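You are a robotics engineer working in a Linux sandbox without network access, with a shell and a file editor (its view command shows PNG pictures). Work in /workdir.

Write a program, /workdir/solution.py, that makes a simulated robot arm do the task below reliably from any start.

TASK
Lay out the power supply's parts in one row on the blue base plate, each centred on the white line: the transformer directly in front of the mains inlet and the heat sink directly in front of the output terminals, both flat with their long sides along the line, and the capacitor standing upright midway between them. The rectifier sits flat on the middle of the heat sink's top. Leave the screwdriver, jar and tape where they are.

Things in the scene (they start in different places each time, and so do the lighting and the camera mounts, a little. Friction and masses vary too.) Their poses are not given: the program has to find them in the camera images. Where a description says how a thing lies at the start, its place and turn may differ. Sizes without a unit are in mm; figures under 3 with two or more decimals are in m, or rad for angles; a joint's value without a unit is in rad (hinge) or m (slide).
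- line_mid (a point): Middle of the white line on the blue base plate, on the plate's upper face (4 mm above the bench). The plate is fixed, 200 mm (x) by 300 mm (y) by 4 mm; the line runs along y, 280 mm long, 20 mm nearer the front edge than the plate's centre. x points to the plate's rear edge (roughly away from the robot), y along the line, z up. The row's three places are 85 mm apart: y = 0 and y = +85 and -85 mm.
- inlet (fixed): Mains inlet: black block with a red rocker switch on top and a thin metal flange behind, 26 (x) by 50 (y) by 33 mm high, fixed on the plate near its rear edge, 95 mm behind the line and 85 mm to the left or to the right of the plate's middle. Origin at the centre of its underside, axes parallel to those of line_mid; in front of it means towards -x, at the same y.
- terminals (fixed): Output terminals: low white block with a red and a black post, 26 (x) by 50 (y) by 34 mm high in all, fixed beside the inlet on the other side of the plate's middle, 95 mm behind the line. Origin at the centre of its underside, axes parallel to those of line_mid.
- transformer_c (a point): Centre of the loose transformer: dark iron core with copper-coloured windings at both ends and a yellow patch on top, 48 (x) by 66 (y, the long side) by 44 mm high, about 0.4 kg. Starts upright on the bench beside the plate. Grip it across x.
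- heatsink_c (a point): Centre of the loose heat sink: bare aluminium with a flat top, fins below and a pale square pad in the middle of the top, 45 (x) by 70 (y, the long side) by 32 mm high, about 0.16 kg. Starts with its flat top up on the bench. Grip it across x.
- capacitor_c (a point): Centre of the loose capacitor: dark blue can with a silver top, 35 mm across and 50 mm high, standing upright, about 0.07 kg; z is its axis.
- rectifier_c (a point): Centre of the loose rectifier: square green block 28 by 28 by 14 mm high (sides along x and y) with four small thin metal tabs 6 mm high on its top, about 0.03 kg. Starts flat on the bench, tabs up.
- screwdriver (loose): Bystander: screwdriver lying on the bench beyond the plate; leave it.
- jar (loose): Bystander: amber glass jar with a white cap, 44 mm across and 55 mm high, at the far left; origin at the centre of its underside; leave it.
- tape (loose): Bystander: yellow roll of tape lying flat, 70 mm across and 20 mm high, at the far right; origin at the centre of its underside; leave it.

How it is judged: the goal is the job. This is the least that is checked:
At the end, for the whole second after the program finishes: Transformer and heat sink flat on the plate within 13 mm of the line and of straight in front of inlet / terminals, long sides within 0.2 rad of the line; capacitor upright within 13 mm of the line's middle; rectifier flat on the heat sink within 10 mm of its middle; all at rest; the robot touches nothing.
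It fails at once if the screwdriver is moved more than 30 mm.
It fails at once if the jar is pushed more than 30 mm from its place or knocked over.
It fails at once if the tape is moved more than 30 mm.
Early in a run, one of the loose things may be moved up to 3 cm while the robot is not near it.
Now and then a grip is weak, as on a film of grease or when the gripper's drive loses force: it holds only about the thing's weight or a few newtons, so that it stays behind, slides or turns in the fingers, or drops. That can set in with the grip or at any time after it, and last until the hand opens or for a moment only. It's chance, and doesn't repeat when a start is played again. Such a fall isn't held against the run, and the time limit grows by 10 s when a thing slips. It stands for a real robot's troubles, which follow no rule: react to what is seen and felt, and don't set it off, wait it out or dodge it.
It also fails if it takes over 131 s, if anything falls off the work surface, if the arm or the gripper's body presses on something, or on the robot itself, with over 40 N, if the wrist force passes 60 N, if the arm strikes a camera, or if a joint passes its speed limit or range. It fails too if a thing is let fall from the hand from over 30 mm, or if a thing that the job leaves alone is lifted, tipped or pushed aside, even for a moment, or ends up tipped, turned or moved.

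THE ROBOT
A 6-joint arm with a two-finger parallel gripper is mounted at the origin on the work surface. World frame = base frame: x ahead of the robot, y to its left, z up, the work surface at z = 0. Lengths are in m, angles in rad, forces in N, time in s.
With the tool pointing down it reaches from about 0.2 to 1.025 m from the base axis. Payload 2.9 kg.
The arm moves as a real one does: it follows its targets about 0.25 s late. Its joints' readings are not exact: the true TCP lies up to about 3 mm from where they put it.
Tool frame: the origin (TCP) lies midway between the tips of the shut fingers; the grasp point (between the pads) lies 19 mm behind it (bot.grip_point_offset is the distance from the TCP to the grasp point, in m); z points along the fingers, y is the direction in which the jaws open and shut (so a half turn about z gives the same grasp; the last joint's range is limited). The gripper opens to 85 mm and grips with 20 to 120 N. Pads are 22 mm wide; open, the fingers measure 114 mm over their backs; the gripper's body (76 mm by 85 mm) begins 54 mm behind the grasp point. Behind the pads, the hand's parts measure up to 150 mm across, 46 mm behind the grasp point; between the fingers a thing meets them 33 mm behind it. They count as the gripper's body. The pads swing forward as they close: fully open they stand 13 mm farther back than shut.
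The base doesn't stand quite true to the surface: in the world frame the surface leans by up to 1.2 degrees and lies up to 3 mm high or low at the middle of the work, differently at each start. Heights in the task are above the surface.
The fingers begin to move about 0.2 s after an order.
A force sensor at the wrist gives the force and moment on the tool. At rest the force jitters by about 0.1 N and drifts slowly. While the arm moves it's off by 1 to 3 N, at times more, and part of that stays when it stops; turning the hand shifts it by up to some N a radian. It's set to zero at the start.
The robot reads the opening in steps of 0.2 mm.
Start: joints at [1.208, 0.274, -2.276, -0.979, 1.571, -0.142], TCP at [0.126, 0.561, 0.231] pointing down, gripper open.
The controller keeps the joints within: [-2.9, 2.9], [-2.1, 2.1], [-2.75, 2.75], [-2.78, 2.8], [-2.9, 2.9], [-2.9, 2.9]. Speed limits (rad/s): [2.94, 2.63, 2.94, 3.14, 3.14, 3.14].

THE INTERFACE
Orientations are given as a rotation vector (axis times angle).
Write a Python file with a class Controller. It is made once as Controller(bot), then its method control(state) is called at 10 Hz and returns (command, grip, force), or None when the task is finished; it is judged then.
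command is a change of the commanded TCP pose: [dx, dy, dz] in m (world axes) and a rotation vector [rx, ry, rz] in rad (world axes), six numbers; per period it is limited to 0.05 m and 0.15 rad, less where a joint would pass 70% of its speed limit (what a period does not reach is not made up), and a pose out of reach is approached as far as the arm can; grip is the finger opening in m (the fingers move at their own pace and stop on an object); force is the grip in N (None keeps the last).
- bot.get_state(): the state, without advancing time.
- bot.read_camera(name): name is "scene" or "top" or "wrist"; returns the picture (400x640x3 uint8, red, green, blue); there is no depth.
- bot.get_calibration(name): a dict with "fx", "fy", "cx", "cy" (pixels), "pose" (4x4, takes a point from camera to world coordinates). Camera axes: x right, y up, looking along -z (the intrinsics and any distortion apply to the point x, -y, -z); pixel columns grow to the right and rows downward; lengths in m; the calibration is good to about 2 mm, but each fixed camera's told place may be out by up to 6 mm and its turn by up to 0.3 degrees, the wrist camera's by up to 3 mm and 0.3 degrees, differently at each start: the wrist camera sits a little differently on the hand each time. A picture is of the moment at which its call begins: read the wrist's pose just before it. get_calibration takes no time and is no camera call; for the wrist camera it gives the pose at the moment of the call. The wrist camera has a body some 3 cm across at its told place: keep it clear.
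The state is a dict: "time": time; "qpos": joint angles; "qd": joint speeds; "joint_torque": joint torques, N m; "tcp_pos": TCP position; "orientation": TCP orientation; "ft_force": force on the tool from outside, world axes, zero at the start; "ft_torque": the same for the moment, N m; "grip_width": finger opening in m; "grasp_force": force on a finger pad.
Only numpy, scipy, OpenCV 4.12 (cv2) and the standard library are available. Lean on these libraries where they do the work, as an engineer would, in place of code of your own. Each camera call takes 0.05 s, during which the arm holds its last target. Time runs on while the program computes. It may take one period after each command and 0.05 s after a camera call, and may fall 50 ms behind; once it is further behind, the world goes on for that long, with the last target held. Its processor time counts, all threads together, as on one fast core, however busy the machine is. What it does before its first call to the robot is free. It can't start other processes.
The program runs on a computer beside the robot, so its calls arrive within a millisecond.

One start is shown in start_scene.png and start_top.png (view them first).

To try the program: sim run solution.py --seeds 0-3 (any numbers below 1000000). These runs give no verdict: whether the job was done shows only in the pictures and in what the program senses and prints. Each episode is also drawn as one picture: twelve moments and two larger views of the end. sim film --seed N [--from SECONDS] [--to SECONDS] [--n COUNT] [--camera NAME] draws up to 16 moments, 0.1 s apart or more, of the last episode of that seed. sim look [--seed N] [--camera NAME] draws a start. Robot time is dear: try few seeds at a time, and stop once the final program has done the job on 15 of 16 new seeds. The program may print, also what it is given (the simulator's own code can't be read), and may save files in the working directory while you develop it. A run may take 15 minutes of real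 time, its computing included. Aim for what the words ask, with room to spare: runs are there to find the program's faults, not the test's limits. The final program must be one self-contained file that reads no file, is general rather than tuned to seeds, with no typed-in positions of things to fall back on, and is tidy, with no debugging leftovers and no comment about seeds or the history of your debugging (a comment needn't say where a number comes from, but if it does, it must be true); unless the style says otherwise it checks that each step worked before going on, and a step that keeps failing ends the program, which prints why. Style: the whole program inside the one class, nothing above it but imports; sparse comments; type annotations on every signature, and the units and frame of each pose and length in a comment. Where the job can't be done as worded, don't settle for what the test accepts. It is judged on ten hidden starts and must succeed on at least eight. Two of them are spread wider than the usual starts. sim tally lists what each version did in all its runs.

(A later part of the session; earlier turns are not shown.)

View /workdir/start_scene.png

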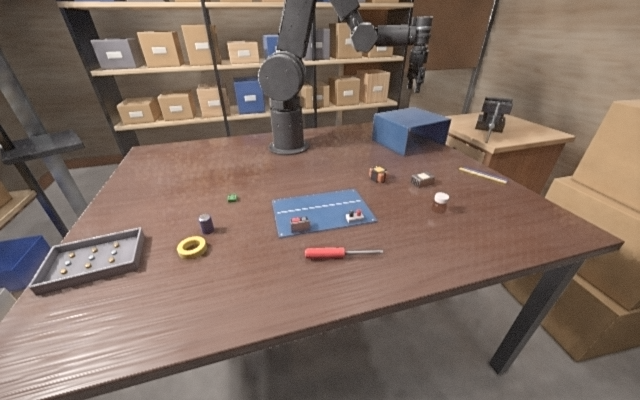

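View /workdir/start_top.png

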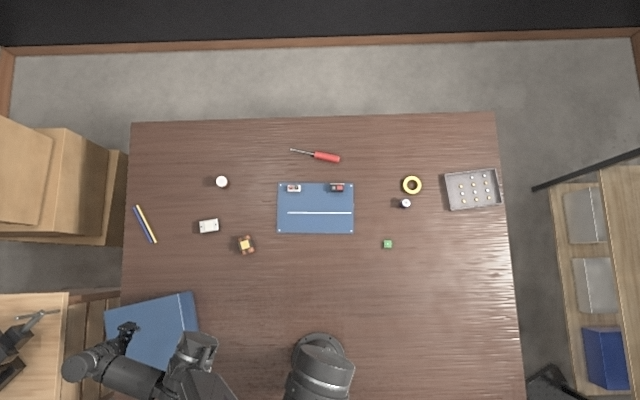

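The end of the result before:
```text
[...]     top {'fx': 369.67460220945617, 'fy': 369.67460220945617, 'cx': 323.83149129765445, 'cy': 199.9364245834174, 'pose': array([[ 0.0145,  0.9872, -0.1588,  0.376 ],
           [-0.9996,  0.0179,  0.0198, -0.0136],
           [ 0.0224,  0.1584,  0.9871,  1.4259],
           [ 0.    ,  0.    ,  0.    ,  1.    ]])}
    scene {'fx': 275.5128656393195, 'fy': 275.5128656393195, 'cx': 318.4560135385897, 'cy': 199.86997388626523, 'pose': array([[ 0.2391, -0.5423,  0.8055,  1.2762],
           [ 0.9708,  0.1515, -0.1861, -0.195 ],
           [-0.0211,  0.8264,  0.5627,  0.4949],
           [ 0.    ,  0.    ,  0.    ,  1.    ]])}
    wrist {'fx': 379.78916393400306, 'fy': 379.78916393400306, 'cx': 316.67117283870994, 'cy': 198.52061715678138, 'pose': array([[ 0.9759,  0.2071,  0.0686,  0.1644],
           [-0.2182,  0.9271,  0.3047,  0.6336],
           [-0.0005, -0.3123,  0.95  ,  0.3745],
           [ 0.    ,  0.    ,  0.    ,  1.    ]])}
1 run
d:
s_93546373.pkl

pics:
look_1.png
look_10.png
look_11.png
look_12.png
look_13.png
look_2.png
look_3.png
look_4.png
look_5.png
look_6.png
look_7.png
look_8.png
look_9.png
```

```bash
cd /workdir; cat > p1.py <<'E'
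import numpy as np, pickle
from scipy.spatial.transform import Rotation as R
class Controller:
    def __init__(s,bot):
        s.bot=bot; s.st=bot.get_state(); s.p=s.st['tcp_pos'].copy(); s.R=R.from_rotvec(s.st['orientation']); s.g=0.085; s.gen=s.run(); s.d=[]
    def control(s,st):
        s.st=st; return next(s.gen,None)
    def step(s,p,Rn):
        c=np.r_[p-s.p,(Rn*s.R.inv()).as_rotvec()]; s.p=p; s.R=Rn; return c,s.g,40
    def move(s,p,yaw,v=0.3,w=6):
        p=np.array(p,float); R1=R.from_euler('xz',[np.pi,yaw]); p0,R0=s.p,s.R; rv=(R1*R0.inv()).as_rotvec()
        n=int(max(np.linalg.norm(p-p0)/v,np.linalg.norm(rv)/0.9,0.4)*10)+1
        for i in range(1,n+1):
            u=i/n;u=u*u*(3-2*u); yield s.step(p0+(p-p0)*u,R.from_rotvec(rv*u)*R0)
        for i in range(w):
            yield s.step(s.p,s.R)
            if s.v: print('  settle',(s.st['tcp_pos']-p)*1e3,s.st['ft_force'])
    def snap(s,n):
        s.d.append((n,s.bot.get_calibration(n),s.bot.read_camera(n),s.bot.get_state()))
    def run(s):
        np.set_printoptions(precision=3,suppress=True)
        s.snap('top');s.snap('scene')
        key=int(s.d[0][1]['fx']*1000); s.v= key==369674
        for y in (0.3,0,-0.3):
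            yield from s.move([0.62,y,0.28],0); s.snap('wrist'); print(s.st['time'],s.st['qpos'])
        if s.v:
            s.g=0
            yield from s.move([0.36,0,0.02],0)
            f0=s.st['ft_force']
            for i in range(60):
                yield s.step(s.p-[0,0,0.0008],s.R)
                print(i,s.p[2]*1e3,s.st['tcp_pos'][2]*1e3,s.st['ft_force']-f0)
                if (s.st['ft_force']-f0)[2]>3: break
            for i in range(6):
                yield s.step(s.p,s.R)
                print(i,s.p[2]*1e3,s.st['tcp_pos'][2]*1e3,s.st['ft_force']-f0)
                if (s.st['ft_force']-f0)[2]>25: break
            yield from s.move([0.36,0,0.03],0,w=0)
        pickle.dump(s.d,open(f'd/a_{key}.pkl','wb'))
E
sim run p1.py --seeds 1-5; python3 -c "
import cv2,numpy as np,pickle,glob
rows=[np.hstack([x[2] for x in pickle.load(open(f,'rb'))[2:5]]) for f in sorted(glob.glob('d/a_*'))]
cv2.imwrite('m.png',np.vstack(rows)[...,::-1])"
```

View /workdir/m.png

```text
seed 1: ran (10.85 s)
  peaks (forces smoothed over 0.04 s; joint_speed as a share of its limit): {'wrist_N': 50.11, 'joint_speed': 0.59}
  printed:
      settle [-14.988   6.672   2.22 ] [-1.783 -0.014  0.16 ]
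      settle [-7.042  3.223  1.827] [-1.431  0.329 -0.603]
      settle [-3.707  1.86   0.836] [-1.731  0.5   -0.076]
      settle [-2.37   1.354  0.365] [-2.448  0.185  0.239]
      settle [-1.471  1.15   0.492] [-2.371  0.454 -0.032]
      settle [-0.81   0.976  0.639] [-2.536  0.381 -0.249]
    2.6 [ 0.334  0.372 -1.916 -0.718  1.571  0.332]
      settle [ 0.718 20.893 -2.604] [-1.96  -0.324 -0.809]
      settle [ 0.511  9.113 -2.031] [-3.1   -0.75  -1.207]
      settle [ 0.346  4.407 -1.087] [-2.505  0.413 -0.068]
      settle [ 0.244  2.787 -0.292] [-2.208  0.137 -0.024]
      settle [0.195 2.07  0.138] [-2.43   0.039 -0.268]
      settle [0.164 1.548 0.288] [-2.6    0.465  0.106]
    4.35 [-0.129  0.251 -2.101 -0.782  1.571 -0.13 ]
      settle [-1.063 22.088  5.079] [-2.64   0.038 -0.412]
      settle [-0.758 10.128  3.632] [-2.648 -0.679 -0.403]
      settle [-0.365  5.119  1.994] [-2.18  -0.117 -0.118]
      settle [-0.198  3.297  1.01 ] [-2.602  0.381 -0.095]
      settle [0.01  2.337 0.825] [-3.051 -0.078  0.167]
      settle [0.17  1.608 0.844] [-2.581  0.417  0.282]
    6.1 [-0.567  0.371 -1.917 -0.719  1.571 -0.568]
      settle [ 54.637 -16.821  -3.872] [-3.276  1.373 -0.62 ]
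      settle [ 51.25  -10.483 -10.516] [-1.905  0.502 -0.082]
      settle [ 50.482  -7.933 -12.064] [-2.643  0.624 -0.302]
      settle [ 50.69   -6.473 -11.446] [-2.146  0.127  0.319]
      settle [ 50.68   -5.593 -11.131] [-2.482  0.221  0.052]
      settle [ 50.321  -4.971 -11.513] [-2.459  0.088  0.103]
    0 19.20000000000002 7.93122790472377 [ 0.303  0.206 -0.27 ]
    1 18.40000000000002 7.446682844940499 [0.082 0.293 0.156]
    2 17.600000000000023 6.796573859114422 [-0.035  0.168 -0.086]
    3 16.800000000000022 5.974870931142968 [0.287 0.069 0.076]
    4 16.000000000000025 5.134645417546771 [0.188 0.04  0.038]
    5 15.200000000000024 4.702160157116296 [-1.414  0.364 11.321]
    0 15.200000000000024 4.614092173271411 [-8.99   1.738 32.489]
seed 2: stopped at 9.62 s: the force at the wrist passed 60 N (9.62 s)
  peaks (forces smoothed over 0.04 s; joint_speed as a share of its limit): {'wrist_N': 60.12, 'joint_speed': 0.59}
  printed:
      settle [-14.183   6.978   3.651] [ 0.077 -0.82  -0.251]
      settle [-6.589  3.391  2.662] [-0.644 -0.225 -0.198]
      settle [-3.486  1.94   1.231] [-0.358 -0.405 -0.033]
      settle [-2.236  1.403  0.577] [-0.91  -0.419  0.174]
      settle [-1.375  1.179  0.632] [-0.921 -0.455 -0.198]
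      settle [-0.752  0.997  0.738] [-0.745 -0.535 -0.024]
    2.6 [ 0.334  0.372 -1.916 -0.719  1.571  0.332]
      settle [ 0.701 20.892 -2.624] [-1.259 -1.351  1.182]
      settle [ 0.495  9.113 -2.045] [-0.354 -0.88   0.29 ]
      settle [ 0.329  4.404 -1.099] [-0.035 -1.198 -0.259]
      settle [ 0.234  2.785 -0.293] [-0.982 -0.464  0.192]
      settle [0.185 2.072 0.136] [-0.81  -0.413  0.015]
      settle [0.153 1.552 0.283] [-0.713 -0.399  0.041]
    4.35 [-0.129  0.251 -2.101 -0.782  1.571 -0.13 ]
      settle [-1.074 22.072  5.088] [-1.112 -0.363  0.481]
      settle [-0.769 10.118  3.643] [-0.374 -1.17   0.234]
      settle [-0.373  5.111  2.001] [-0.565 -0.783 -0.03 ]
      settle [-0.206  3.292  1.012] [-0.813 -0.573  0.059]
      settle [0.003 2.342 0.824] [-0.84  -0.356 -0.057]
      settle [0.165 1.611 0.846] [-0.802 -0.162  0.024]
    6.1 [-0.567  0.371 -1.917 -0.719  1.571 -0.568]
      settle [ 54.636 -16.836  -3.874] [-1.916 -0.935 -0.809]
      settle [ 51.252 -10.499 -10.516] [-1.518 -0.418 -0.472]
      settle [ 50.485  -7.935 -12.066] [-0.737 -0.29   0.087]
      settle [ 50.691  -6.48  -11.447] [-0.545 -0.621  0.282]
      settle [ 50.682  -5.6   -11.132] [-0.927 -0.346  0.114]
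      settle [ 50.319  -4.977 -11.514] [-0.711 -0.376  0.173]
    0 19.20000000000002 7.929520623526718 [ 0.294 -0.391 -0.352]
    1 18.40000000000002 7.445177887797138 [ 0.19  -0.152 -0.344]
    2 17.600000000000023 6.793700091843033 [ 0.219 -0.364 -0.218]
    3 16.800000000000022 5.971738641151476 [ 0.117 -0.242 -0.489]
    4 16.000000000000025 5.133104324329854 [-0.016 -0.194 -0.116]
    5 15.200000000000024 4.341321296340357 [ 0.028 -0.145 -0.411]
    6 14.400000000000023 3.5841542789781835 [ 0.159 -0.386 -0.149]
    7 13.600000000000023 2.7974601352118054 [ 0.191 -0.531 -0.343]
    8 12.800000000000024 1.9528927262905706 [ 0.16  -0.093 -0.325]
    9 12.000000000000023 1.1255998874500142 [0.185 0.012 0.011]
    10 11.200000000000022 0.8268080794283893 [-16.056   2.458  28.156]
    0 11.200000000000022 0.7387519231931914 [-23.946   3.4    47.337]
seed 3: stopped at 9.80 s: the force at the wrist passed 60 N (9.8 s)
  peaks (forces smoothed over 0.04 s; joint_speed as a share of its limit): {'wrist_N': 60.02, 'joint_speed': 0.59}
  printed:
      settle [-14.428   6.903   3.377] [-0.372 -1.354  0.204]
      settle [-6.744  3.349  2.494] [ 0.392 -0.545 -0.401]
      settle [-3.585  1.913  1.127] [ 0.528 -1.003 -0.32 ]
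      settle [-2.299  1.384  0.514] [-0.152 -0.898  0.278]
      settle [-1.42   1.167  0.589] [ 0.002 -1.198 -0.479]
      settle [-0.78   0.986  0.71 ] [-0.006 -0.837 -0.54 ]
    2.6 [ 0.334  0.372 -1.916 -0.718  1.571  0.332]
      settle [ 0.694 20.909 -2.628] [-0.396 -2.212 -0.435]
      settle [ 0.488  9.127 -2.054] [ 0.359 -1.365 -0.14 ]
      settle [ 0.324  4.415 -1.099] [-0.189 -1.236  0.011]
      settle [ 0.226  2.792 -0.297] [ 0.222 -0.967 -0.336]
      settle [0.18  2.072 0.14 ] [-0.016 -0.563 -0.206]
      settle [0.147 1.55  0.283] [-0.311 -0.867 -0.404]
    4.35 [-0.129  0.251 -2.101 -0.782  1.571 -0.13 ]
      settle [-1.071 22.089  5.097] [ 0.041 -1.725 -0.091]
      settle [-0.769 10.13   3.648] [-0.287 -0.766  0.324]
      settle [-0.377  5.117  2.003] [ 0.196 -1.128 -0.541]
      settle [-0.214  3.296  1.013] [-0.364 -0.575 -0.4  ]
      settle [-0.004  2.344  0.823] [-0.324 -0.747 -0.478]
      settle [0.158 1.615 0.845] [ 0.133 -0.767 -0.293]
    6.1 [-0.567  0.371 -1.917 -0.719  1.571 -0.568]
      settle [ 54.641 -16.835  -3.87 ] [-0.528 -1.488 -0.423]
      settle [ 51.256 -10.496 -10.514] [-0.465 -0.319 -0.337]
      settle [ 50.483  -7.942 -12.065] [ 0.089 -0.992 -0.267]
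      settle [ 50.688  -6.48  -11.447] [ 0.019 -0.941 -0.201]
      settle [ 50.683  -5.597 -11.131] [ 0.023 -0.715 -0.447]
      settle [ 50.317  -4.976 -11.513] [ 0.306 -0.975 -0.297]
    0 19.20000000000002 7.92902426609193 [-0.264  0.019 -0.089]
    1 18.40000000000002 7.4464371876668025 [-0.185 -0.137 -0.196]
    2 17.600000000000023 6.7947378317171765 [-0.102  0.281  0.166]
    3 16.800000000000022 5.971343243494798 [-0.231  0.312 -0.107]
    4 16.000000000000025 5.13413125984748 [-0.304  0.128  0.029]
    5 15.200000000000024 4.342465603909849 [-0.328  0.227  0.18 ]
    6 14.400000000000023 3.5832691679485924 [-0.209  0.606 -0.257]
    7 13.600000000000023 2.7975128224225765 [-0.167  0.048  0.095]
    8 12.800000000000024 1.9561148407690119 [-0.542  0.235  0.269]
    9 12.000000000000023 1.126984811428089 [-0.656  0.278  0.126]
    10 11.200000000000022 0.3212825772618 [-0.436 -0.16   0.287]
    11 10.400000000000022 -0.06378105200566947 [-13.138   1.751  24.288]
    0 10.400000000000022 -0.16205860216267007 [-19.789   2.425  41.285]
seed 4: ran (10.65 s)
  peaks (forces smoothed over 0.04 s; joint_speed as a share of its limit): {'wrist_N': 45.64, 'joint_speed': 0.59}
  printed:
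      settle [-14.721   6.775   2.981] [0.49  1.052 0.636]
      settle [-6.88   3.284  2.299] [0.73  1.931 0.364]
      settle [-3.612  1.893  1.067] [ 0.1    2.009 -0.201]
      settle [-2.313  1.375  0.479] [ 0.298  1.732 -0.245]
      settle [-1.432  1.161  0.556] [0.444 1.784 0.02 ]
      settle [-0.784  0.984  0.685] [-0.114  2.247 -0.095]
    2.6 [ 0.334  0.372 -1.916 -0.719  1.571  0.332]
      settle [ 0.714 20.9   -2.61 ] [-0.043  0.864  0.317]
      settle [ 0.505  9.118 -2.04 ] [-0.287  1.091 -0.26 ]
      settle [ 0.341  4.41  -1.094] [ 0.272  1.57  -0.525]
      settle [ 0.245  2.794 -0.288] [0.096 1.508 0.005]
      settle [0.194 2.072 0.138] [ 0.422  1.797 -0.025]
      settle [0.162 1.552 0.287] [ 0.238  1.731 -0.138]
    4.35 [-0.129  0.251 -2.101 -0.782  1.571 -0.13 ]
      settle [-1.06  22.09   5.083] [0.731 1.54  0.199]
      settle [-0.756 10.131  3.639] [0.771 0.851 0.8  ]
      settle [-0.363  5.118  2.   ] [0.526 1.54  0.201]
      settle [-0.199  3.301  1.012] [0.241 1.603 0.131]
      settle [0.007 2.341 0.821] [ 0.372  1.791 -0.13 ]
      settle [0.169 1.605 0.846] [ 0.306  2.217 -0.15 ]
    6.1 [-0.567  0.371 -1.917 -0.719  1.571 -0.568]
      settle [ 54.637 -16.822  -3.871] [ 0.528  2.279 -0.127]
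      settle [ 51.251 -10.484 -10.514] [-0.064  3.289 -0.629]
      settle [ 50.483  -7.932 -12.064] [ 0.621  1.884 -0.166]
      settle [ 50.69   -6.471 -11.446] [0.276 1.573 0.134]
      settle [ 50.682  -5.593 -11.129] [0.624 2.073 0.231]
      settle [ 50.32   -4.97  -11.513] [ 0.252  2.151 -0.057]
    0 19.20000000000002 7.9311007210743005 [-0.021 -0.013  0.001]
    1 18.40000000000002 7.4470181088666445 [ 0.063 -0.177 -0.085]
    2 17.600000000000023 6.866065169712485 [ 3.071 -1.426  6.019]
    0 17.600000000000023 6.773245982872759 [-4.315  0.067 24.146]
    1 17.600000000000023 6.721308735371491 [-10.248   0.729  38.235]
seed 5: stopped at 9.52 s: the force at the wrist passed 60 N (9.52 s)
  peaks (forces smoothed over 0.04 s; joint_speed as a share of its limit): {'wrist_N': 60.41, 'joint_speed': 0.59}
  printed:
      settle [-14.215   6.959   3.144] [ 2.616 -1.358  0.819]
      settle [-6.608  3.379  2.347] [ 1.47  -0.423 -0.063]
      settle [-3.491  1.938  1.094] [ 1.627 -0.934  0.167]
      settle [-2.236  1.402  0.524] [ 1.281 -1.154  0.315]
      settle [-1.376  1.18   0.608] [ 1.491 -0.553  0.318]
      settle [-0.757  0.997  0.708] [ 1.577 -0.727  0.219]
    2.6 [ 0.334  0.372 -1.916 -0.719  1.571  0.332]
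      settle [ 0.703 20.885 -2.619] [ 1.493 -2.533 -1.044]
      settle [ 0.497  9.107 -2.042] [ 0.952 -1.212  0.167]
      settle [ 0.332  4.402 -1.098] [ 1.914 -1.085  0.383]
      settle [ 0.236  2.785 -0.293] [ 1.35  -0.931 -0.071]
      settle [0.189 2.072 0.137] [ 1.421 -0.335  0.129]
      settle [0.154 1.552 0.282] [ 1.544 -0.544  0.106]
    4.35 [-0.129  0.251 -2.101 -0.782  1.571 -0.13 ]
      settle [-1.073 22.074  5.085] [ 2.36  -1.375 -0.492]
      settle [-0.768 10.12   3.638] [ 1.867 -1.597  0.028]
      settle [-0.373  5.108  1.997] [ 1.381 -1.157  0.421]
      settle [-0.203  3.294  1.011] [ 1.395 -0.737  0.126]
      settle [0.004 2.341 0.822] [ 1.506 -0.682  0.144]
      settle [0.168 1.612 0.845] [ 1.375 -0.3    0.113]
    6.1 [-0.567  0.371 -1.917 -0.719  1.571 -0.568]
      settle [ 54.636 -16.837  -3.873] [ 1.404 -0.997 -1.035]
      settle [ 51.251 -10.499 -10.518] [ 1.534 -0.134 -0.8  ]
      settle [ 50.479  -7.951 -12.068] [ 1.903 -0.455 -0.324]
      settle [ 50.686  -6.485 -11.45 ] [ 1.529 -0.76   0.139]
      settle [ 50.679  -5.603 -11.134] [ 1.444 -0.307  0.233]
      settle [ 50.318  -4.98  -11.517] [ 1.749 -0.56   0.027]
    0 19.20000000000002 7.927307393897079 [-0.028  0.008  0.004]
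    1 18.40000000000002 7.442993224627513 [ 0.021  0.169 -0.006]
    2 17.600000000000023 6.792652895787881 [0.098 0.199 0.087]
    3 16.800000000000022 5.97130341060147 [ 0.286 -0.153  0.086]
    4 16.000000000000025 5.132079219607695 [-0.161 -0.387  0.257]
    5 15.200000000000024 4.3398582049026215 [-0.418  0.105  0.27 ]
    6 14.400000000000023 3.5812411063349434 [-0.274 -0.089  0.072]
    7 13.600000000000023 2.7962958819287427 [-0.312  0.026  0.474]
    8 12.800000000000024 1.953735699454142 [-0.167 -0.024  0.292]
    9 12.000000000000023 1.3672534614012701 [-19.473   3.079  28.495]
    0 12.000000000000023 1.2798291771929406 [-28.445   3.963  47.203]
seed 1 drawn, picture: /workdir/pics/film_6_1.png
seed 2 drawn, picture: /workdir/pics/film_6_2.png
seed 3 drawn, picture: /workdir/pics/film_6_3.png
seed 4 drawn, picture: /workdir/pics/film_6_4.png
seed 5 drawn, picture: /workdir/pics/film_6_5.png
5 run
```

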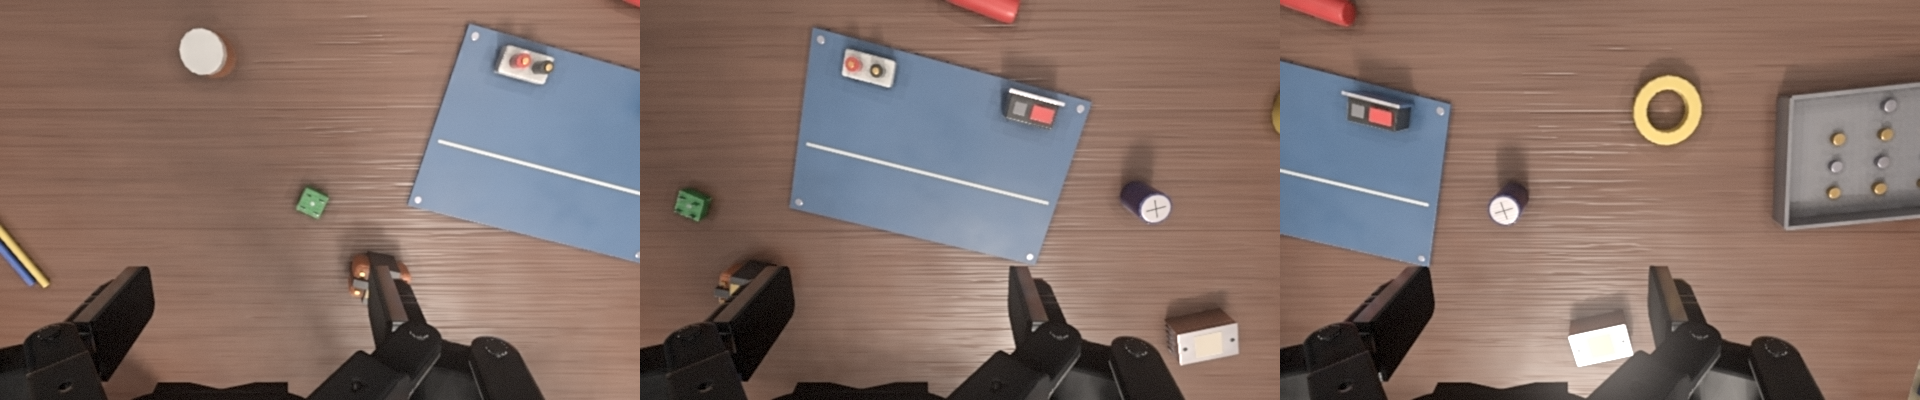

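```bash
cd /workdir; mkdir -p tops; for s in $(seq 0 59); do f=$(sim look --seed $s --camera top | awk '{print $2}'); mv $f tops/$s.png; done; cat > plan.py <<'E'
import cv2,numpy as np,pickle,glob
cal=pickle.load(open(glob.glob('d/s_*')[0],'rb'))['top'][0]
def proj(c,P):
    q=(P-c['pose'][:3,3])@c['pose'][:3,:3]
    return np.stack([c['cx']+c['fx']*q[...,0]/-q[...,2],c['cy']+c['fy']*q[...,1]/q[...,2]],-1).astype('f4')
X,Y=np.meshgrid(np.arange(.85,.25,-.0025),np.arange(.6,-.6,-.0025),indexing='ij')
m=proj(cal,np.stack([X,Y,X*0+.03],-1))
im=[cv2.remap(cv2.imread(f'tops/{s}.png'),m,None,cv2.INTER_CUBIC) for s in range(13,45)]
cv2.imwrite('m.png',np.vstack([np.hstack(im[i:i+4]) for i in range(0,32,4)]))
E
python3 plan.py
```

View /workdir/m.png

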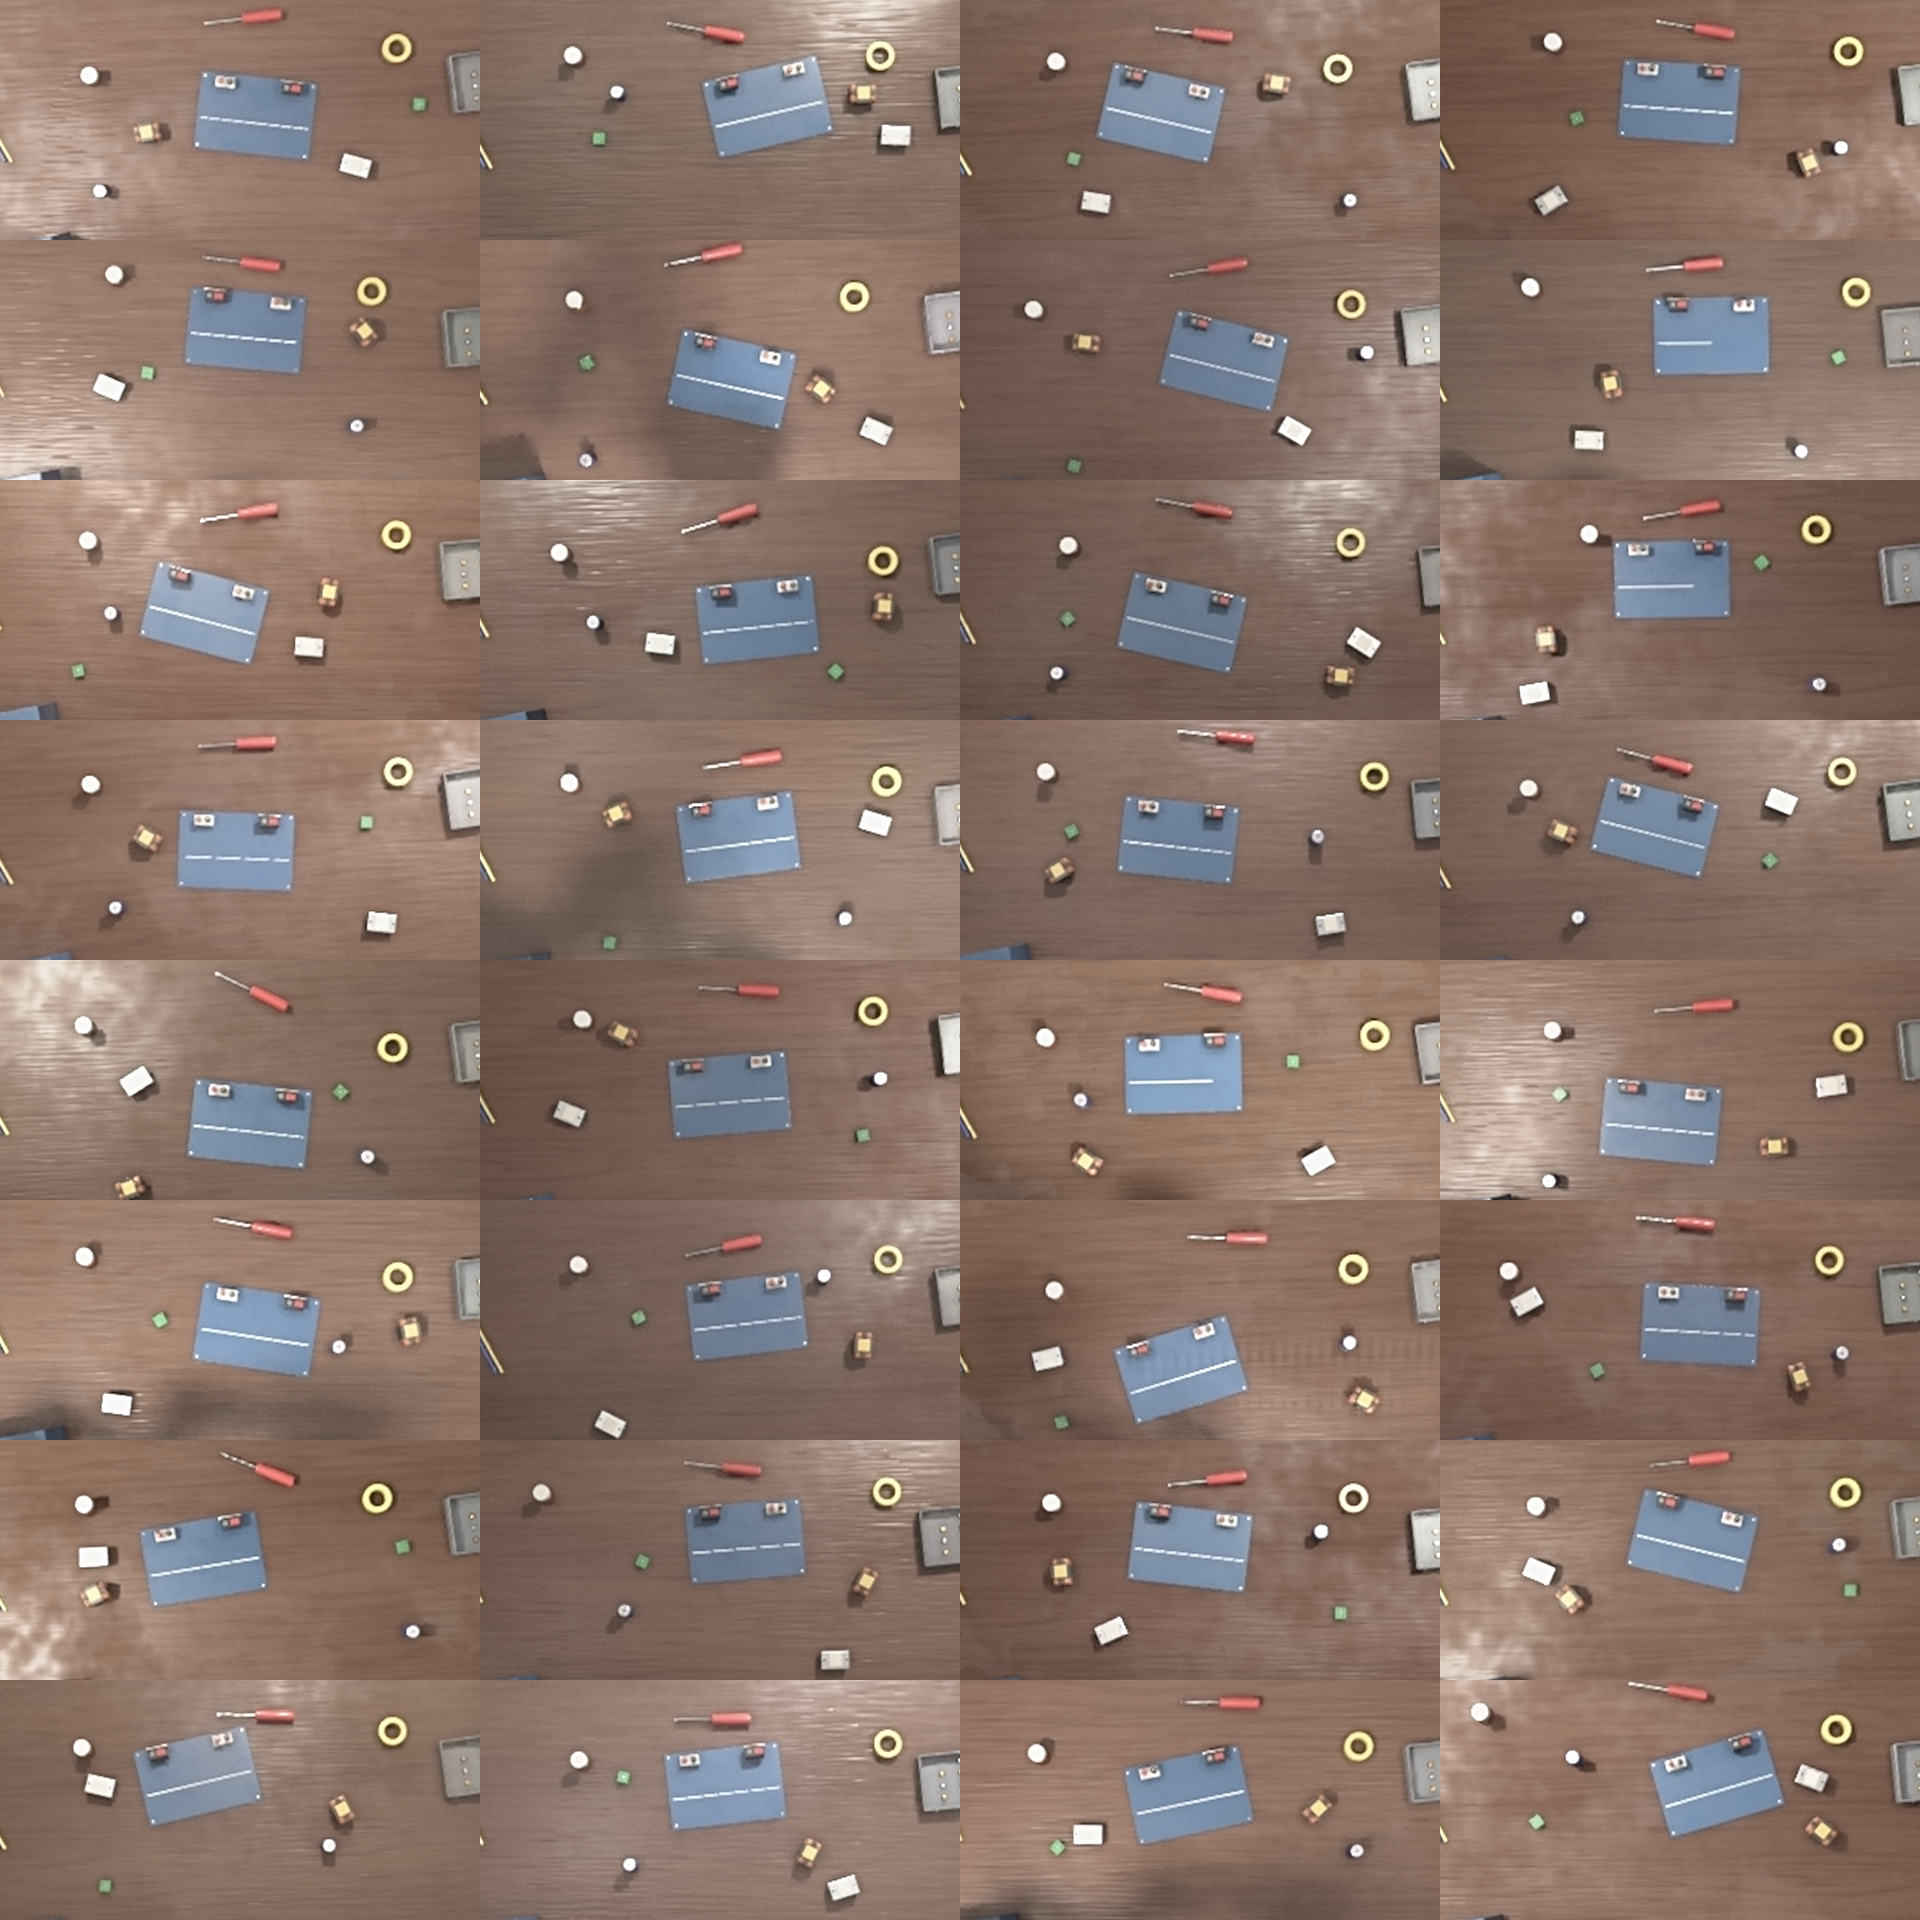

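```bash
cd /workdir; cat > det.py <<'E'
import cv2,numpy as np,pickle,glob,time
cal=pickle.load(open(glob.glob('d/s_*')[0],'rb'))['top'][0]
def proj(c,P):
    q=(P-c['pose'][:3,3])@c['pose'][:3,:3]
    return np.stack([c['cx']+c['fx']*q[...,0]/-q[...,2],c['cy']+c['fy']*q[...,1]/q[...,2]],-1).astype('f4')
res=.002
X,Y=np.meshgrid(np.arange(.15,.95,res),np.arange(-.6,.6,res))
S=dict(tr=('y',.044,.028,.028,1),hs=('w',.032,.045,.07,1),cap=('w',.05,.031,.031,.785),re=('g',.014,.028,.028,1),jar=('w',.055,.044,.044,.785),tape=('y',.02,.07,.07,.785),pl=('b',.004,.2,.3,1))
def find(im,n):
    c,z,a,b,fill=S[n]
    p=cv2.remap(im,proj(cal,np.stack([X,Y,X*0+z],-1)),None,cv2.INTER_LINEAR).astype('f4');B,G,R=p.transpose(2,0,1)
    F=dict(y=np.minimum(R,G)-B,w=p.min(2),g=G-np.maximum(R,B),b=B-R)[c]
    H=[]
    for t in np.arange(-10 if c!='w' else 60,F.max(),4):
        for k in cv2.findContours((F>t).astype('u1'),cv2.RETR_LIST,cv2.CHAIN_APPROX_SIMPLE)[0]:
            A=-cv2.contourArea(k,True)*res*res
            if not .4<A/(a*b*fill)<1.8: continue
            ce,sz,an=cv2.minAreaRect(k); s=(np.sort(sz)+.5)*res; f=A/res/res/np.prod(sz)
            w=np.exp(-.5*(np.sum(((s-[a,b])/(.003+.03*np.array([a,b])))**2)+(max(0,fill-f)/.15)**2))
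            H.append((ce[0]*res+.15,ce[1]*res-.6,w,*s,f))
    H=np.array(H);out=[]
    while len(H) and len(out)<2:
        near=np.linalg.norm(H[:,None,:2]-H[:,:2],axis=2)<.006;sc=near@H[:,2];i=sc.argmax()
        out.append((sc[i],np.average(H[near[i]],0,H[near[i],2]+1e-99)));H=H[np.linalg.norm(H[:,:2]-H[i,:2],axis=1)>.02]
    return out+[(0,np.zeros(6))]*2
np.set_printoptions(precision=3,suppress=True,linewidth=200)
T=[];A={n:[] for n in S}
ref=cv2.imread('tops/1.png')
def E(i):
    g=cv2.GaussianBlur((i[...,2].astype('f4')-i[...,1])/(i.sum(2)+30),(0,0),2).astype('f4');return g
mask=np.ones((400,640),'u1');mask[130:300,180:450]=0;mask[:90]=0;mask[:,:110]=0;mask[:,535:]=0;mask[320:,:380]=0
for s in range(60):
    im=cv2.imread(f'tops/{s}.png');row=[]
    W=np.eye(2,3,dtype='f4')
    for k in (31,5): _,W=cv2.findTransformECC(E(im),E(ref),W,cv2.MOTION_EUCLIDEAN if k>5 else cv2.MOTION_AFFINE,(3,80,1e-5),mask,k)
    im=cv2.warpAffine(im,W,(640,400),flags=cv2.INTER_CUBIC)
    for n in S:
        o=find(im,n);A[n].append([o[0][0],o[1][0],*o[0][1],np.hypot(*o[0][1][:2])])
        u=proj(cal,np.r_[o[0][1][:2],S[n][1]])
        if n!='pl':row.append(cv2.resize(cv2.getRectSubPix(im,(26,26),tuple(map(float,u))),None,fx=2.4,fy=2.4,interpolation=cv2.INTER_CUBIC))
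    T.append(np.hstack(row))
for n in S:
    a=np.array(A[n]);print(n,'\n',a.min(0),'\n',np.median(a,0),'\n',a.max(0),'\n ratio',np.sort(a[:,1]/a[:,0])[-4:],np.argsort(a[:,1]/a[:,0])[-4:],'near',np.argsort(a[:,-1])[:4],np.sort(a[:,-1])[:4])
cv2.imwrite('m.png',np.vstack([np.hstack(T[i:i+5]) for i in range(0,60,5)]))
E
time python3 det.py
```

View /workdir/m.png

```text
tr 
 [ 0.178  0.001  0.304 -0.393  0.083  0.025  0.028  0.785  0.411] 
 [0.914 0.162 0.487 0.226 0.292 0.027 0.029 0.819 0.578] 
 [1.666 0.395 0.661 0.402 0.534 0.028 0.033 0.874 0.723] 
 ratio [0.45  0.582 0.693 0.923] [25  5 55 10] near [32  2 11 29] [0.411 0.411 0.438 0.441]
hs 
 [ 9.482  0.     0.29  -0.395  0.457  0.045  0.069  0.869  0.414] 
 [15.04   0.235  0.398  0.225  0.603  0.047  0.071  0.904  0.525] 
 [20.951  1.187  0.646  0.427  0.747  0.048  0.074  0.953  0.709] 
 ratio [0.057 0.068 0.074 0.096] [15 25 31 44] near [38 31 20 56] [0.414 0.42  0.427 0.43 ]
cap 
 [10.222  7.236  0.295 -0.406  0.64   0.029  0.031  0.773  0.428] 
 [18.251  8.85   0.464 -0.21   0.727  0.03   0.031  0.794  0.571] 
 [22.129 12.176  0.671  0.41   0.786  0.031  0.032  0.833  0.719] 
 ratio [0.757 0.768 0.777 0.868] [54  5 27 58] near [50 20 26  5] [0.428 0.432 0.437 0.441]
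re 
 [ 0.625  0.012  0.263 -0.421  0.21   0.026  0.028  0.776  0.416] 
 [ 1.208  0.347  0.511 -0.182  0.301  0.028  0.029  0.81   0.596] 
 [2.228 0.818 0.679 0.423 0.491 0.029 0.03  0.854 0.704] 
 ratio [0.618 0.656 0.754 0.772] [55 35 32 51] near [58 22 26  3] [0.416 0.424 0.433 0.443]
jar 
 [3.277 0.024 0.635 0.243 0.474 0.039 0.041 0.778 0.75 ] 
 [18.299  0.457  0.69   0.399  0.707  0.042  0.044  0.788  0.795] 
 [23.279  3.328  0.768  0.528  0.793  0.044  0.045  0.812  0.932] 
 ratio [0.104 0.117 0.157 0.206] [37  5 24 32] near [11 35 42 24] [0.75  0.75  0.758 0.758]
tape 
 [ 0.002  0.     0.536 -0.437  0.002  0.054  0.071  0.62   0.656] 
 [ 2.605  0.001  0.694 -0.369  0.674  0.07   0.072  0.783  0.783] 
 [3.325 0.213 0.736 0.379 0.78  0.079 0.079 0.794 0.848] 
 ratio [0.017 0.017 0.08  0.128] [35 51 41 54] near [39 29 46 22] [0.656 0.715 0.72  0.725]
pl 
 [ 4.663  0.     0.423 -0.118  0.567  0.197  0.297  0.892  0.44 ] 
 [6.537 0.    0.558 0.02  0.666 0.2   0.3   0.911 0.564] 
 [8.201 0.    0.622 0.129 0.717 0.203 0.303 0.93  0.633] 
 ratio [0. 0. 0. 0.] [40 43 45 55] near [58  3 35 54] [0.44  0.441 0.445 0.447]

real	0m26.889s
user	0m31.023s
sys	0m8.669s
```

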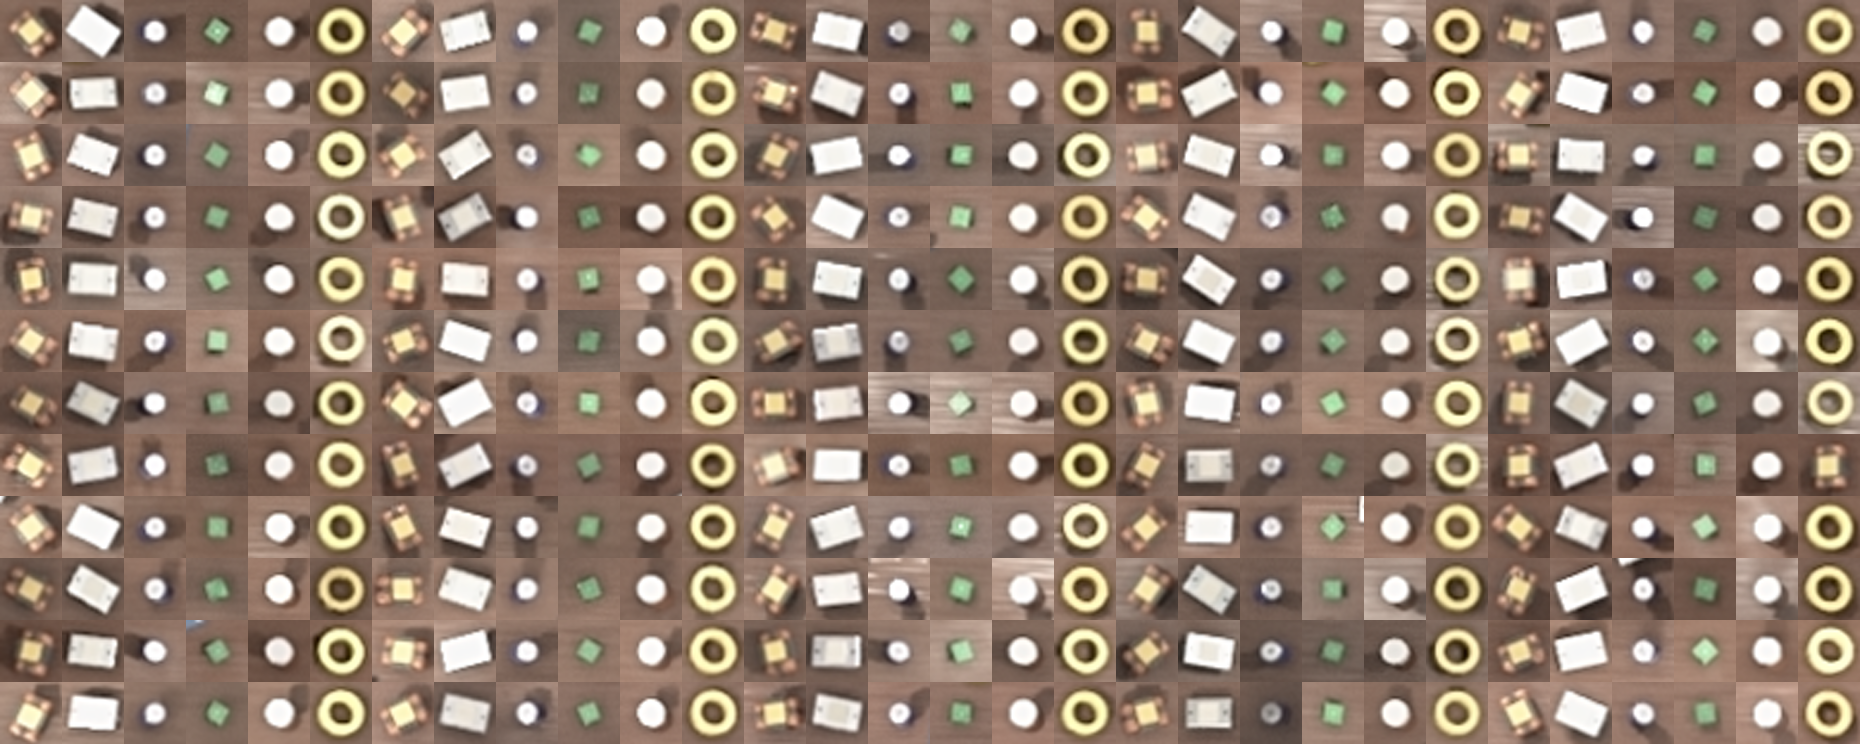

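```bash
cd /workdir; python3 - <<'E'
det=open('det.py').read().split('np.set_printoptions')[0].replace("cal=pickle.load(open(glob.glob('d/s_*')[0],'rb'))['top'][0]","")
p=open('p1.py').read().split('    def run(s):')[0].replace("s.st=st; return","s.st=st; s.log.append(st); return")
open('p2.py','w').write(det+p+'''    log=[];v=False
    def run(s):
        global cal
        s.snap('top');cal=s.d[0][1];im=s.d[0][2][...,::-1].copy();key=int(im.sum())
        P=sorted([(*find(im,n)[0][1][:2],S[n][1]) for n in ('tr','hs','cap','re')],key=lambda p:-p[1])
        for x,y,z in P:
            k=max(1,.45/np.hypot(x,y))
            yield from s.move([x*k,y*k,z+.12],1.2,v=.25);s.snap('wrist')
            yield from s.move([x*k+.08,y*k-.03,z+.12],1.2,v=.15);s.snap('wrist')
        for i in range(6): yield s.step(s.p,R.from_rotvec([0.02,.04,0])*s.R)
        for i in range(4): yield s.step(s.p,s.R)
        pickle.dump((s.d,s.log),open(f'd/b_{key}.pkl','wb'))
''')
E
sim run p2.py --seeds 5-5; sim run p2.py --seeds 32-32;  python3 -c "
import cv2,numpy as np,pickle,glob
from scipy.optimize import least_squares
from scipy.spatial.transform import Rotation as R
D=[pickle.load(open(f,'rb')) for f in sorted(glob.glob('d/b_*'))]
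im=[cv2.resize(x[2][60:320,20:380],None,fx=1.35,fy=1.35,interpolation=cv2.INTER_CUBIC) for d in D for x in d[0][1:]]
cv2.imwrite('m.png',np.vstack([np.hstack(im[i:i+4]) for i in range(0,len(im),4)])[...,::-1])
for d in D:
  q=np.array([s['qpos'] for s in d[1]]);p=np.array([s['tcp_pos'] for s in d[1]]);z=R.from_rotvec([s['orientation'] for s in d[1]]).as_matrix()[:,:,2]
  def f(v):
    a,b,c,h,L,e,g=v;t2=q[:,1];t3=t2-q[:,2];t4=t3+q[:,3]
    r=a*np.sin(t2)+b*np.sin(t3)+c*np.sin(t4)+g;Z=h+a*np.cos(t2)+b*np.cos(t3)+c*np.cos(t4);C,S=np.cos(q[:,0]),np.sin(q[:,0])
    return (np.c_[r*C-e*S,r*S+e*C,Z]+L*z-p).ravel()
  o=least_squares(f,[.46,.37,.24,.4,.3,.08,0]);print(o.x.round(4),abs(o.fun).max())
"
```

View /workdir/m.png

```text
seed 5: ran (15.32 s, 0.17 s of it while the program computed)
  peaks (forces smoothed over 0.04 s; joint_speed as a share of its limit): {'wrist_N': 1.48, 'joint_speed': 0.29}
seed 5 drawn, picture: /workdir/pics/film_7_5.png
1 run
seed 32: ran (14.61 s, 0.16 s of it while the program computed)
  peaks (forces smoothed over 0.04 s; joint_speed as a share of its limit): {'wrist_N': 1.23, 'joint_speed': 0.26}
seed 32 drawn, picture: /workdir/pics/film_8_32.png
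1 run
[0.458  0.3667 0.2407 0.3215 0.2269 0.0815 0.    ] 1.6862733431821653e-10
[ 0.458   0.3667  0.2407  0.3215  0.2269  0.0815 -0.    ] 3.5762615091528005e-11
```

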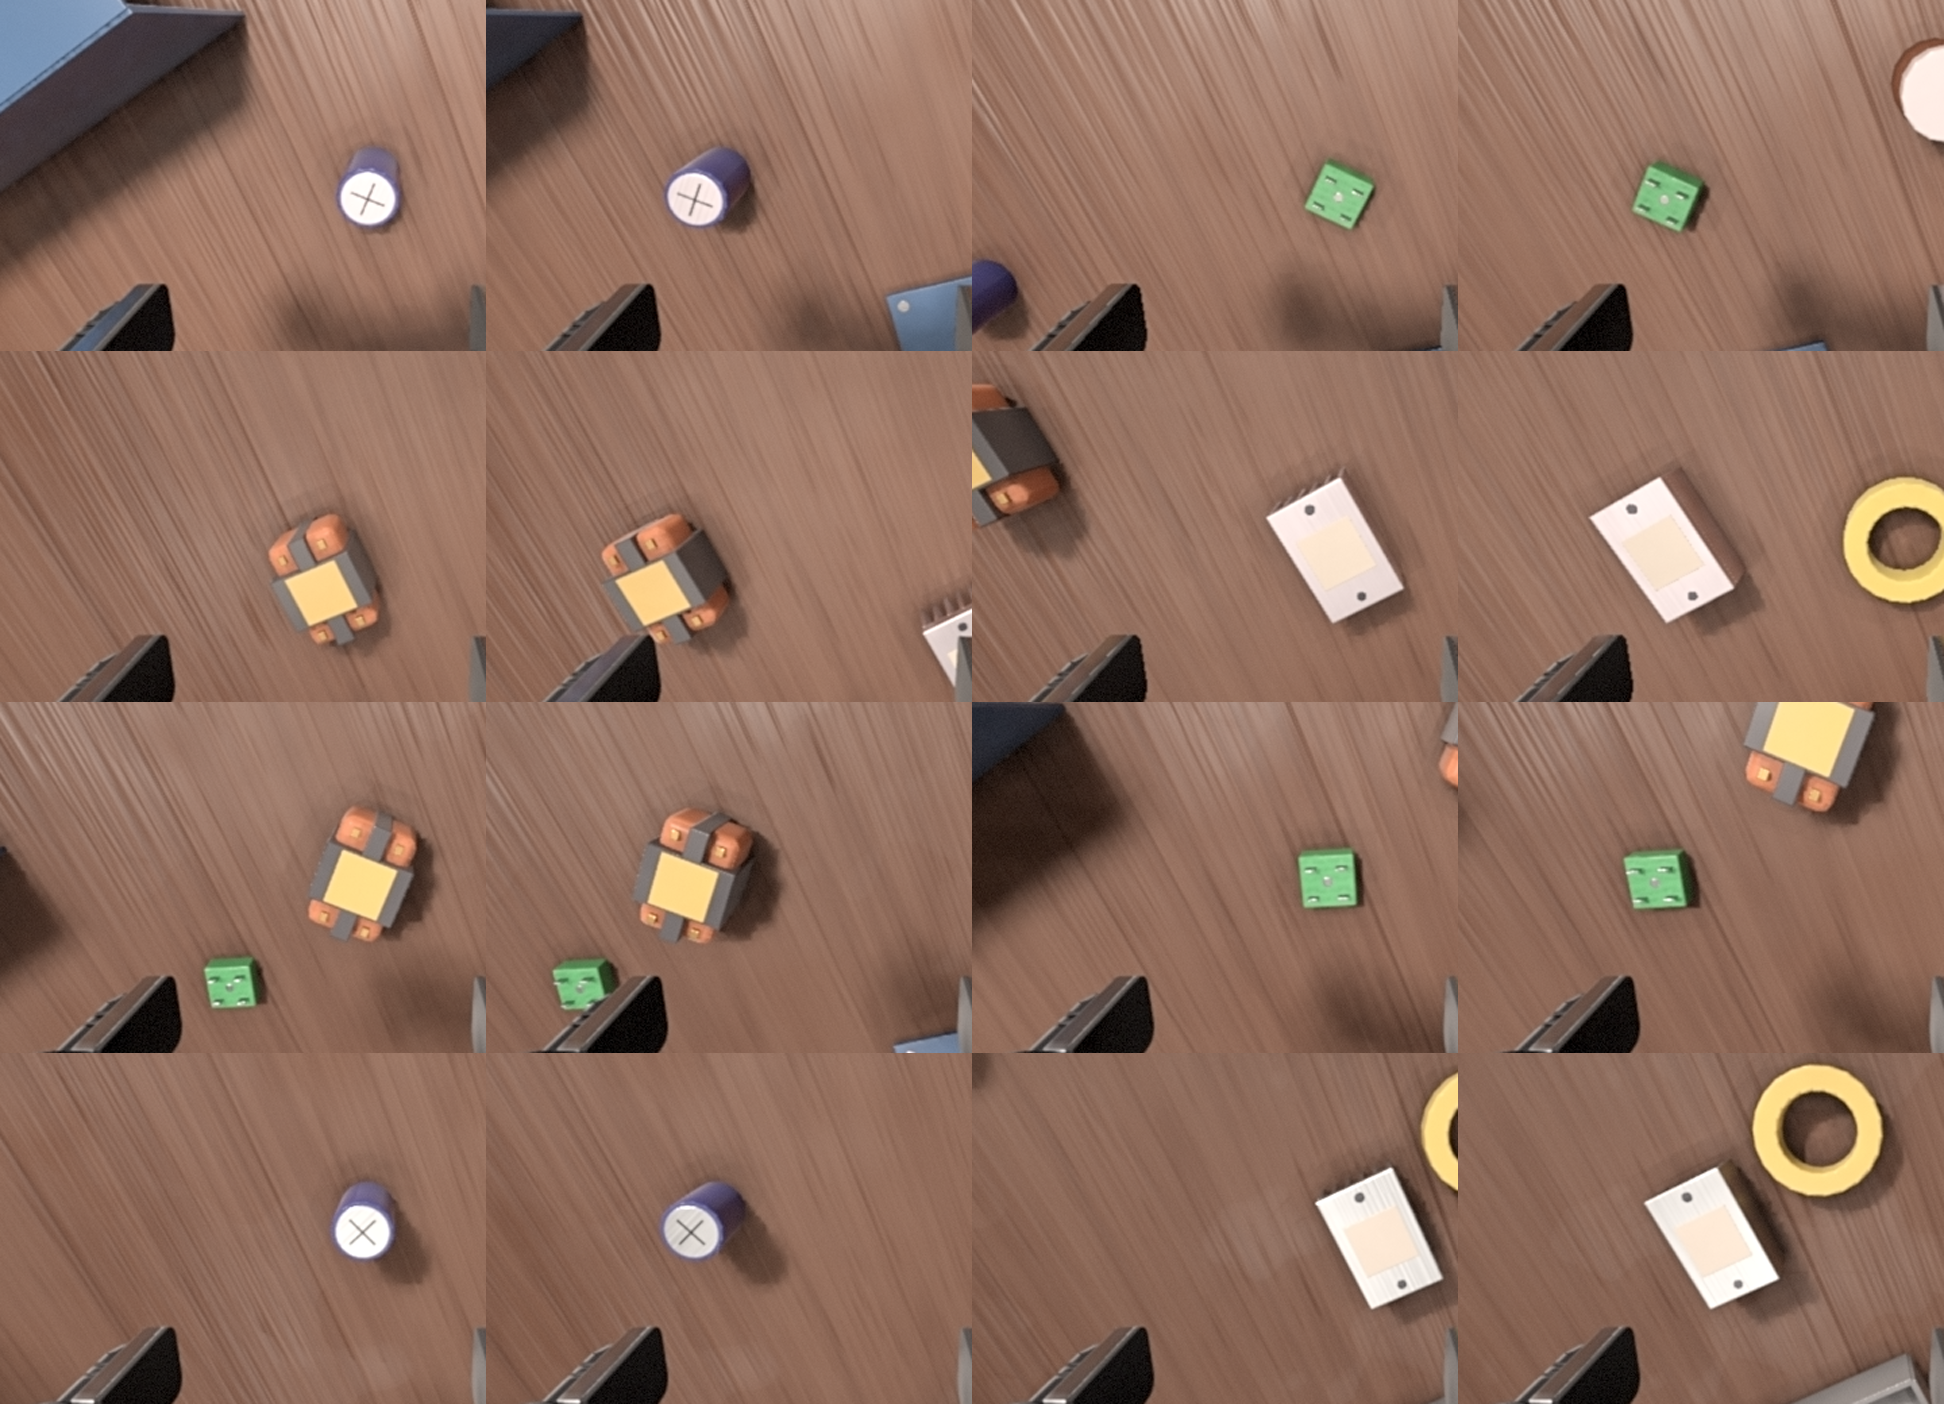

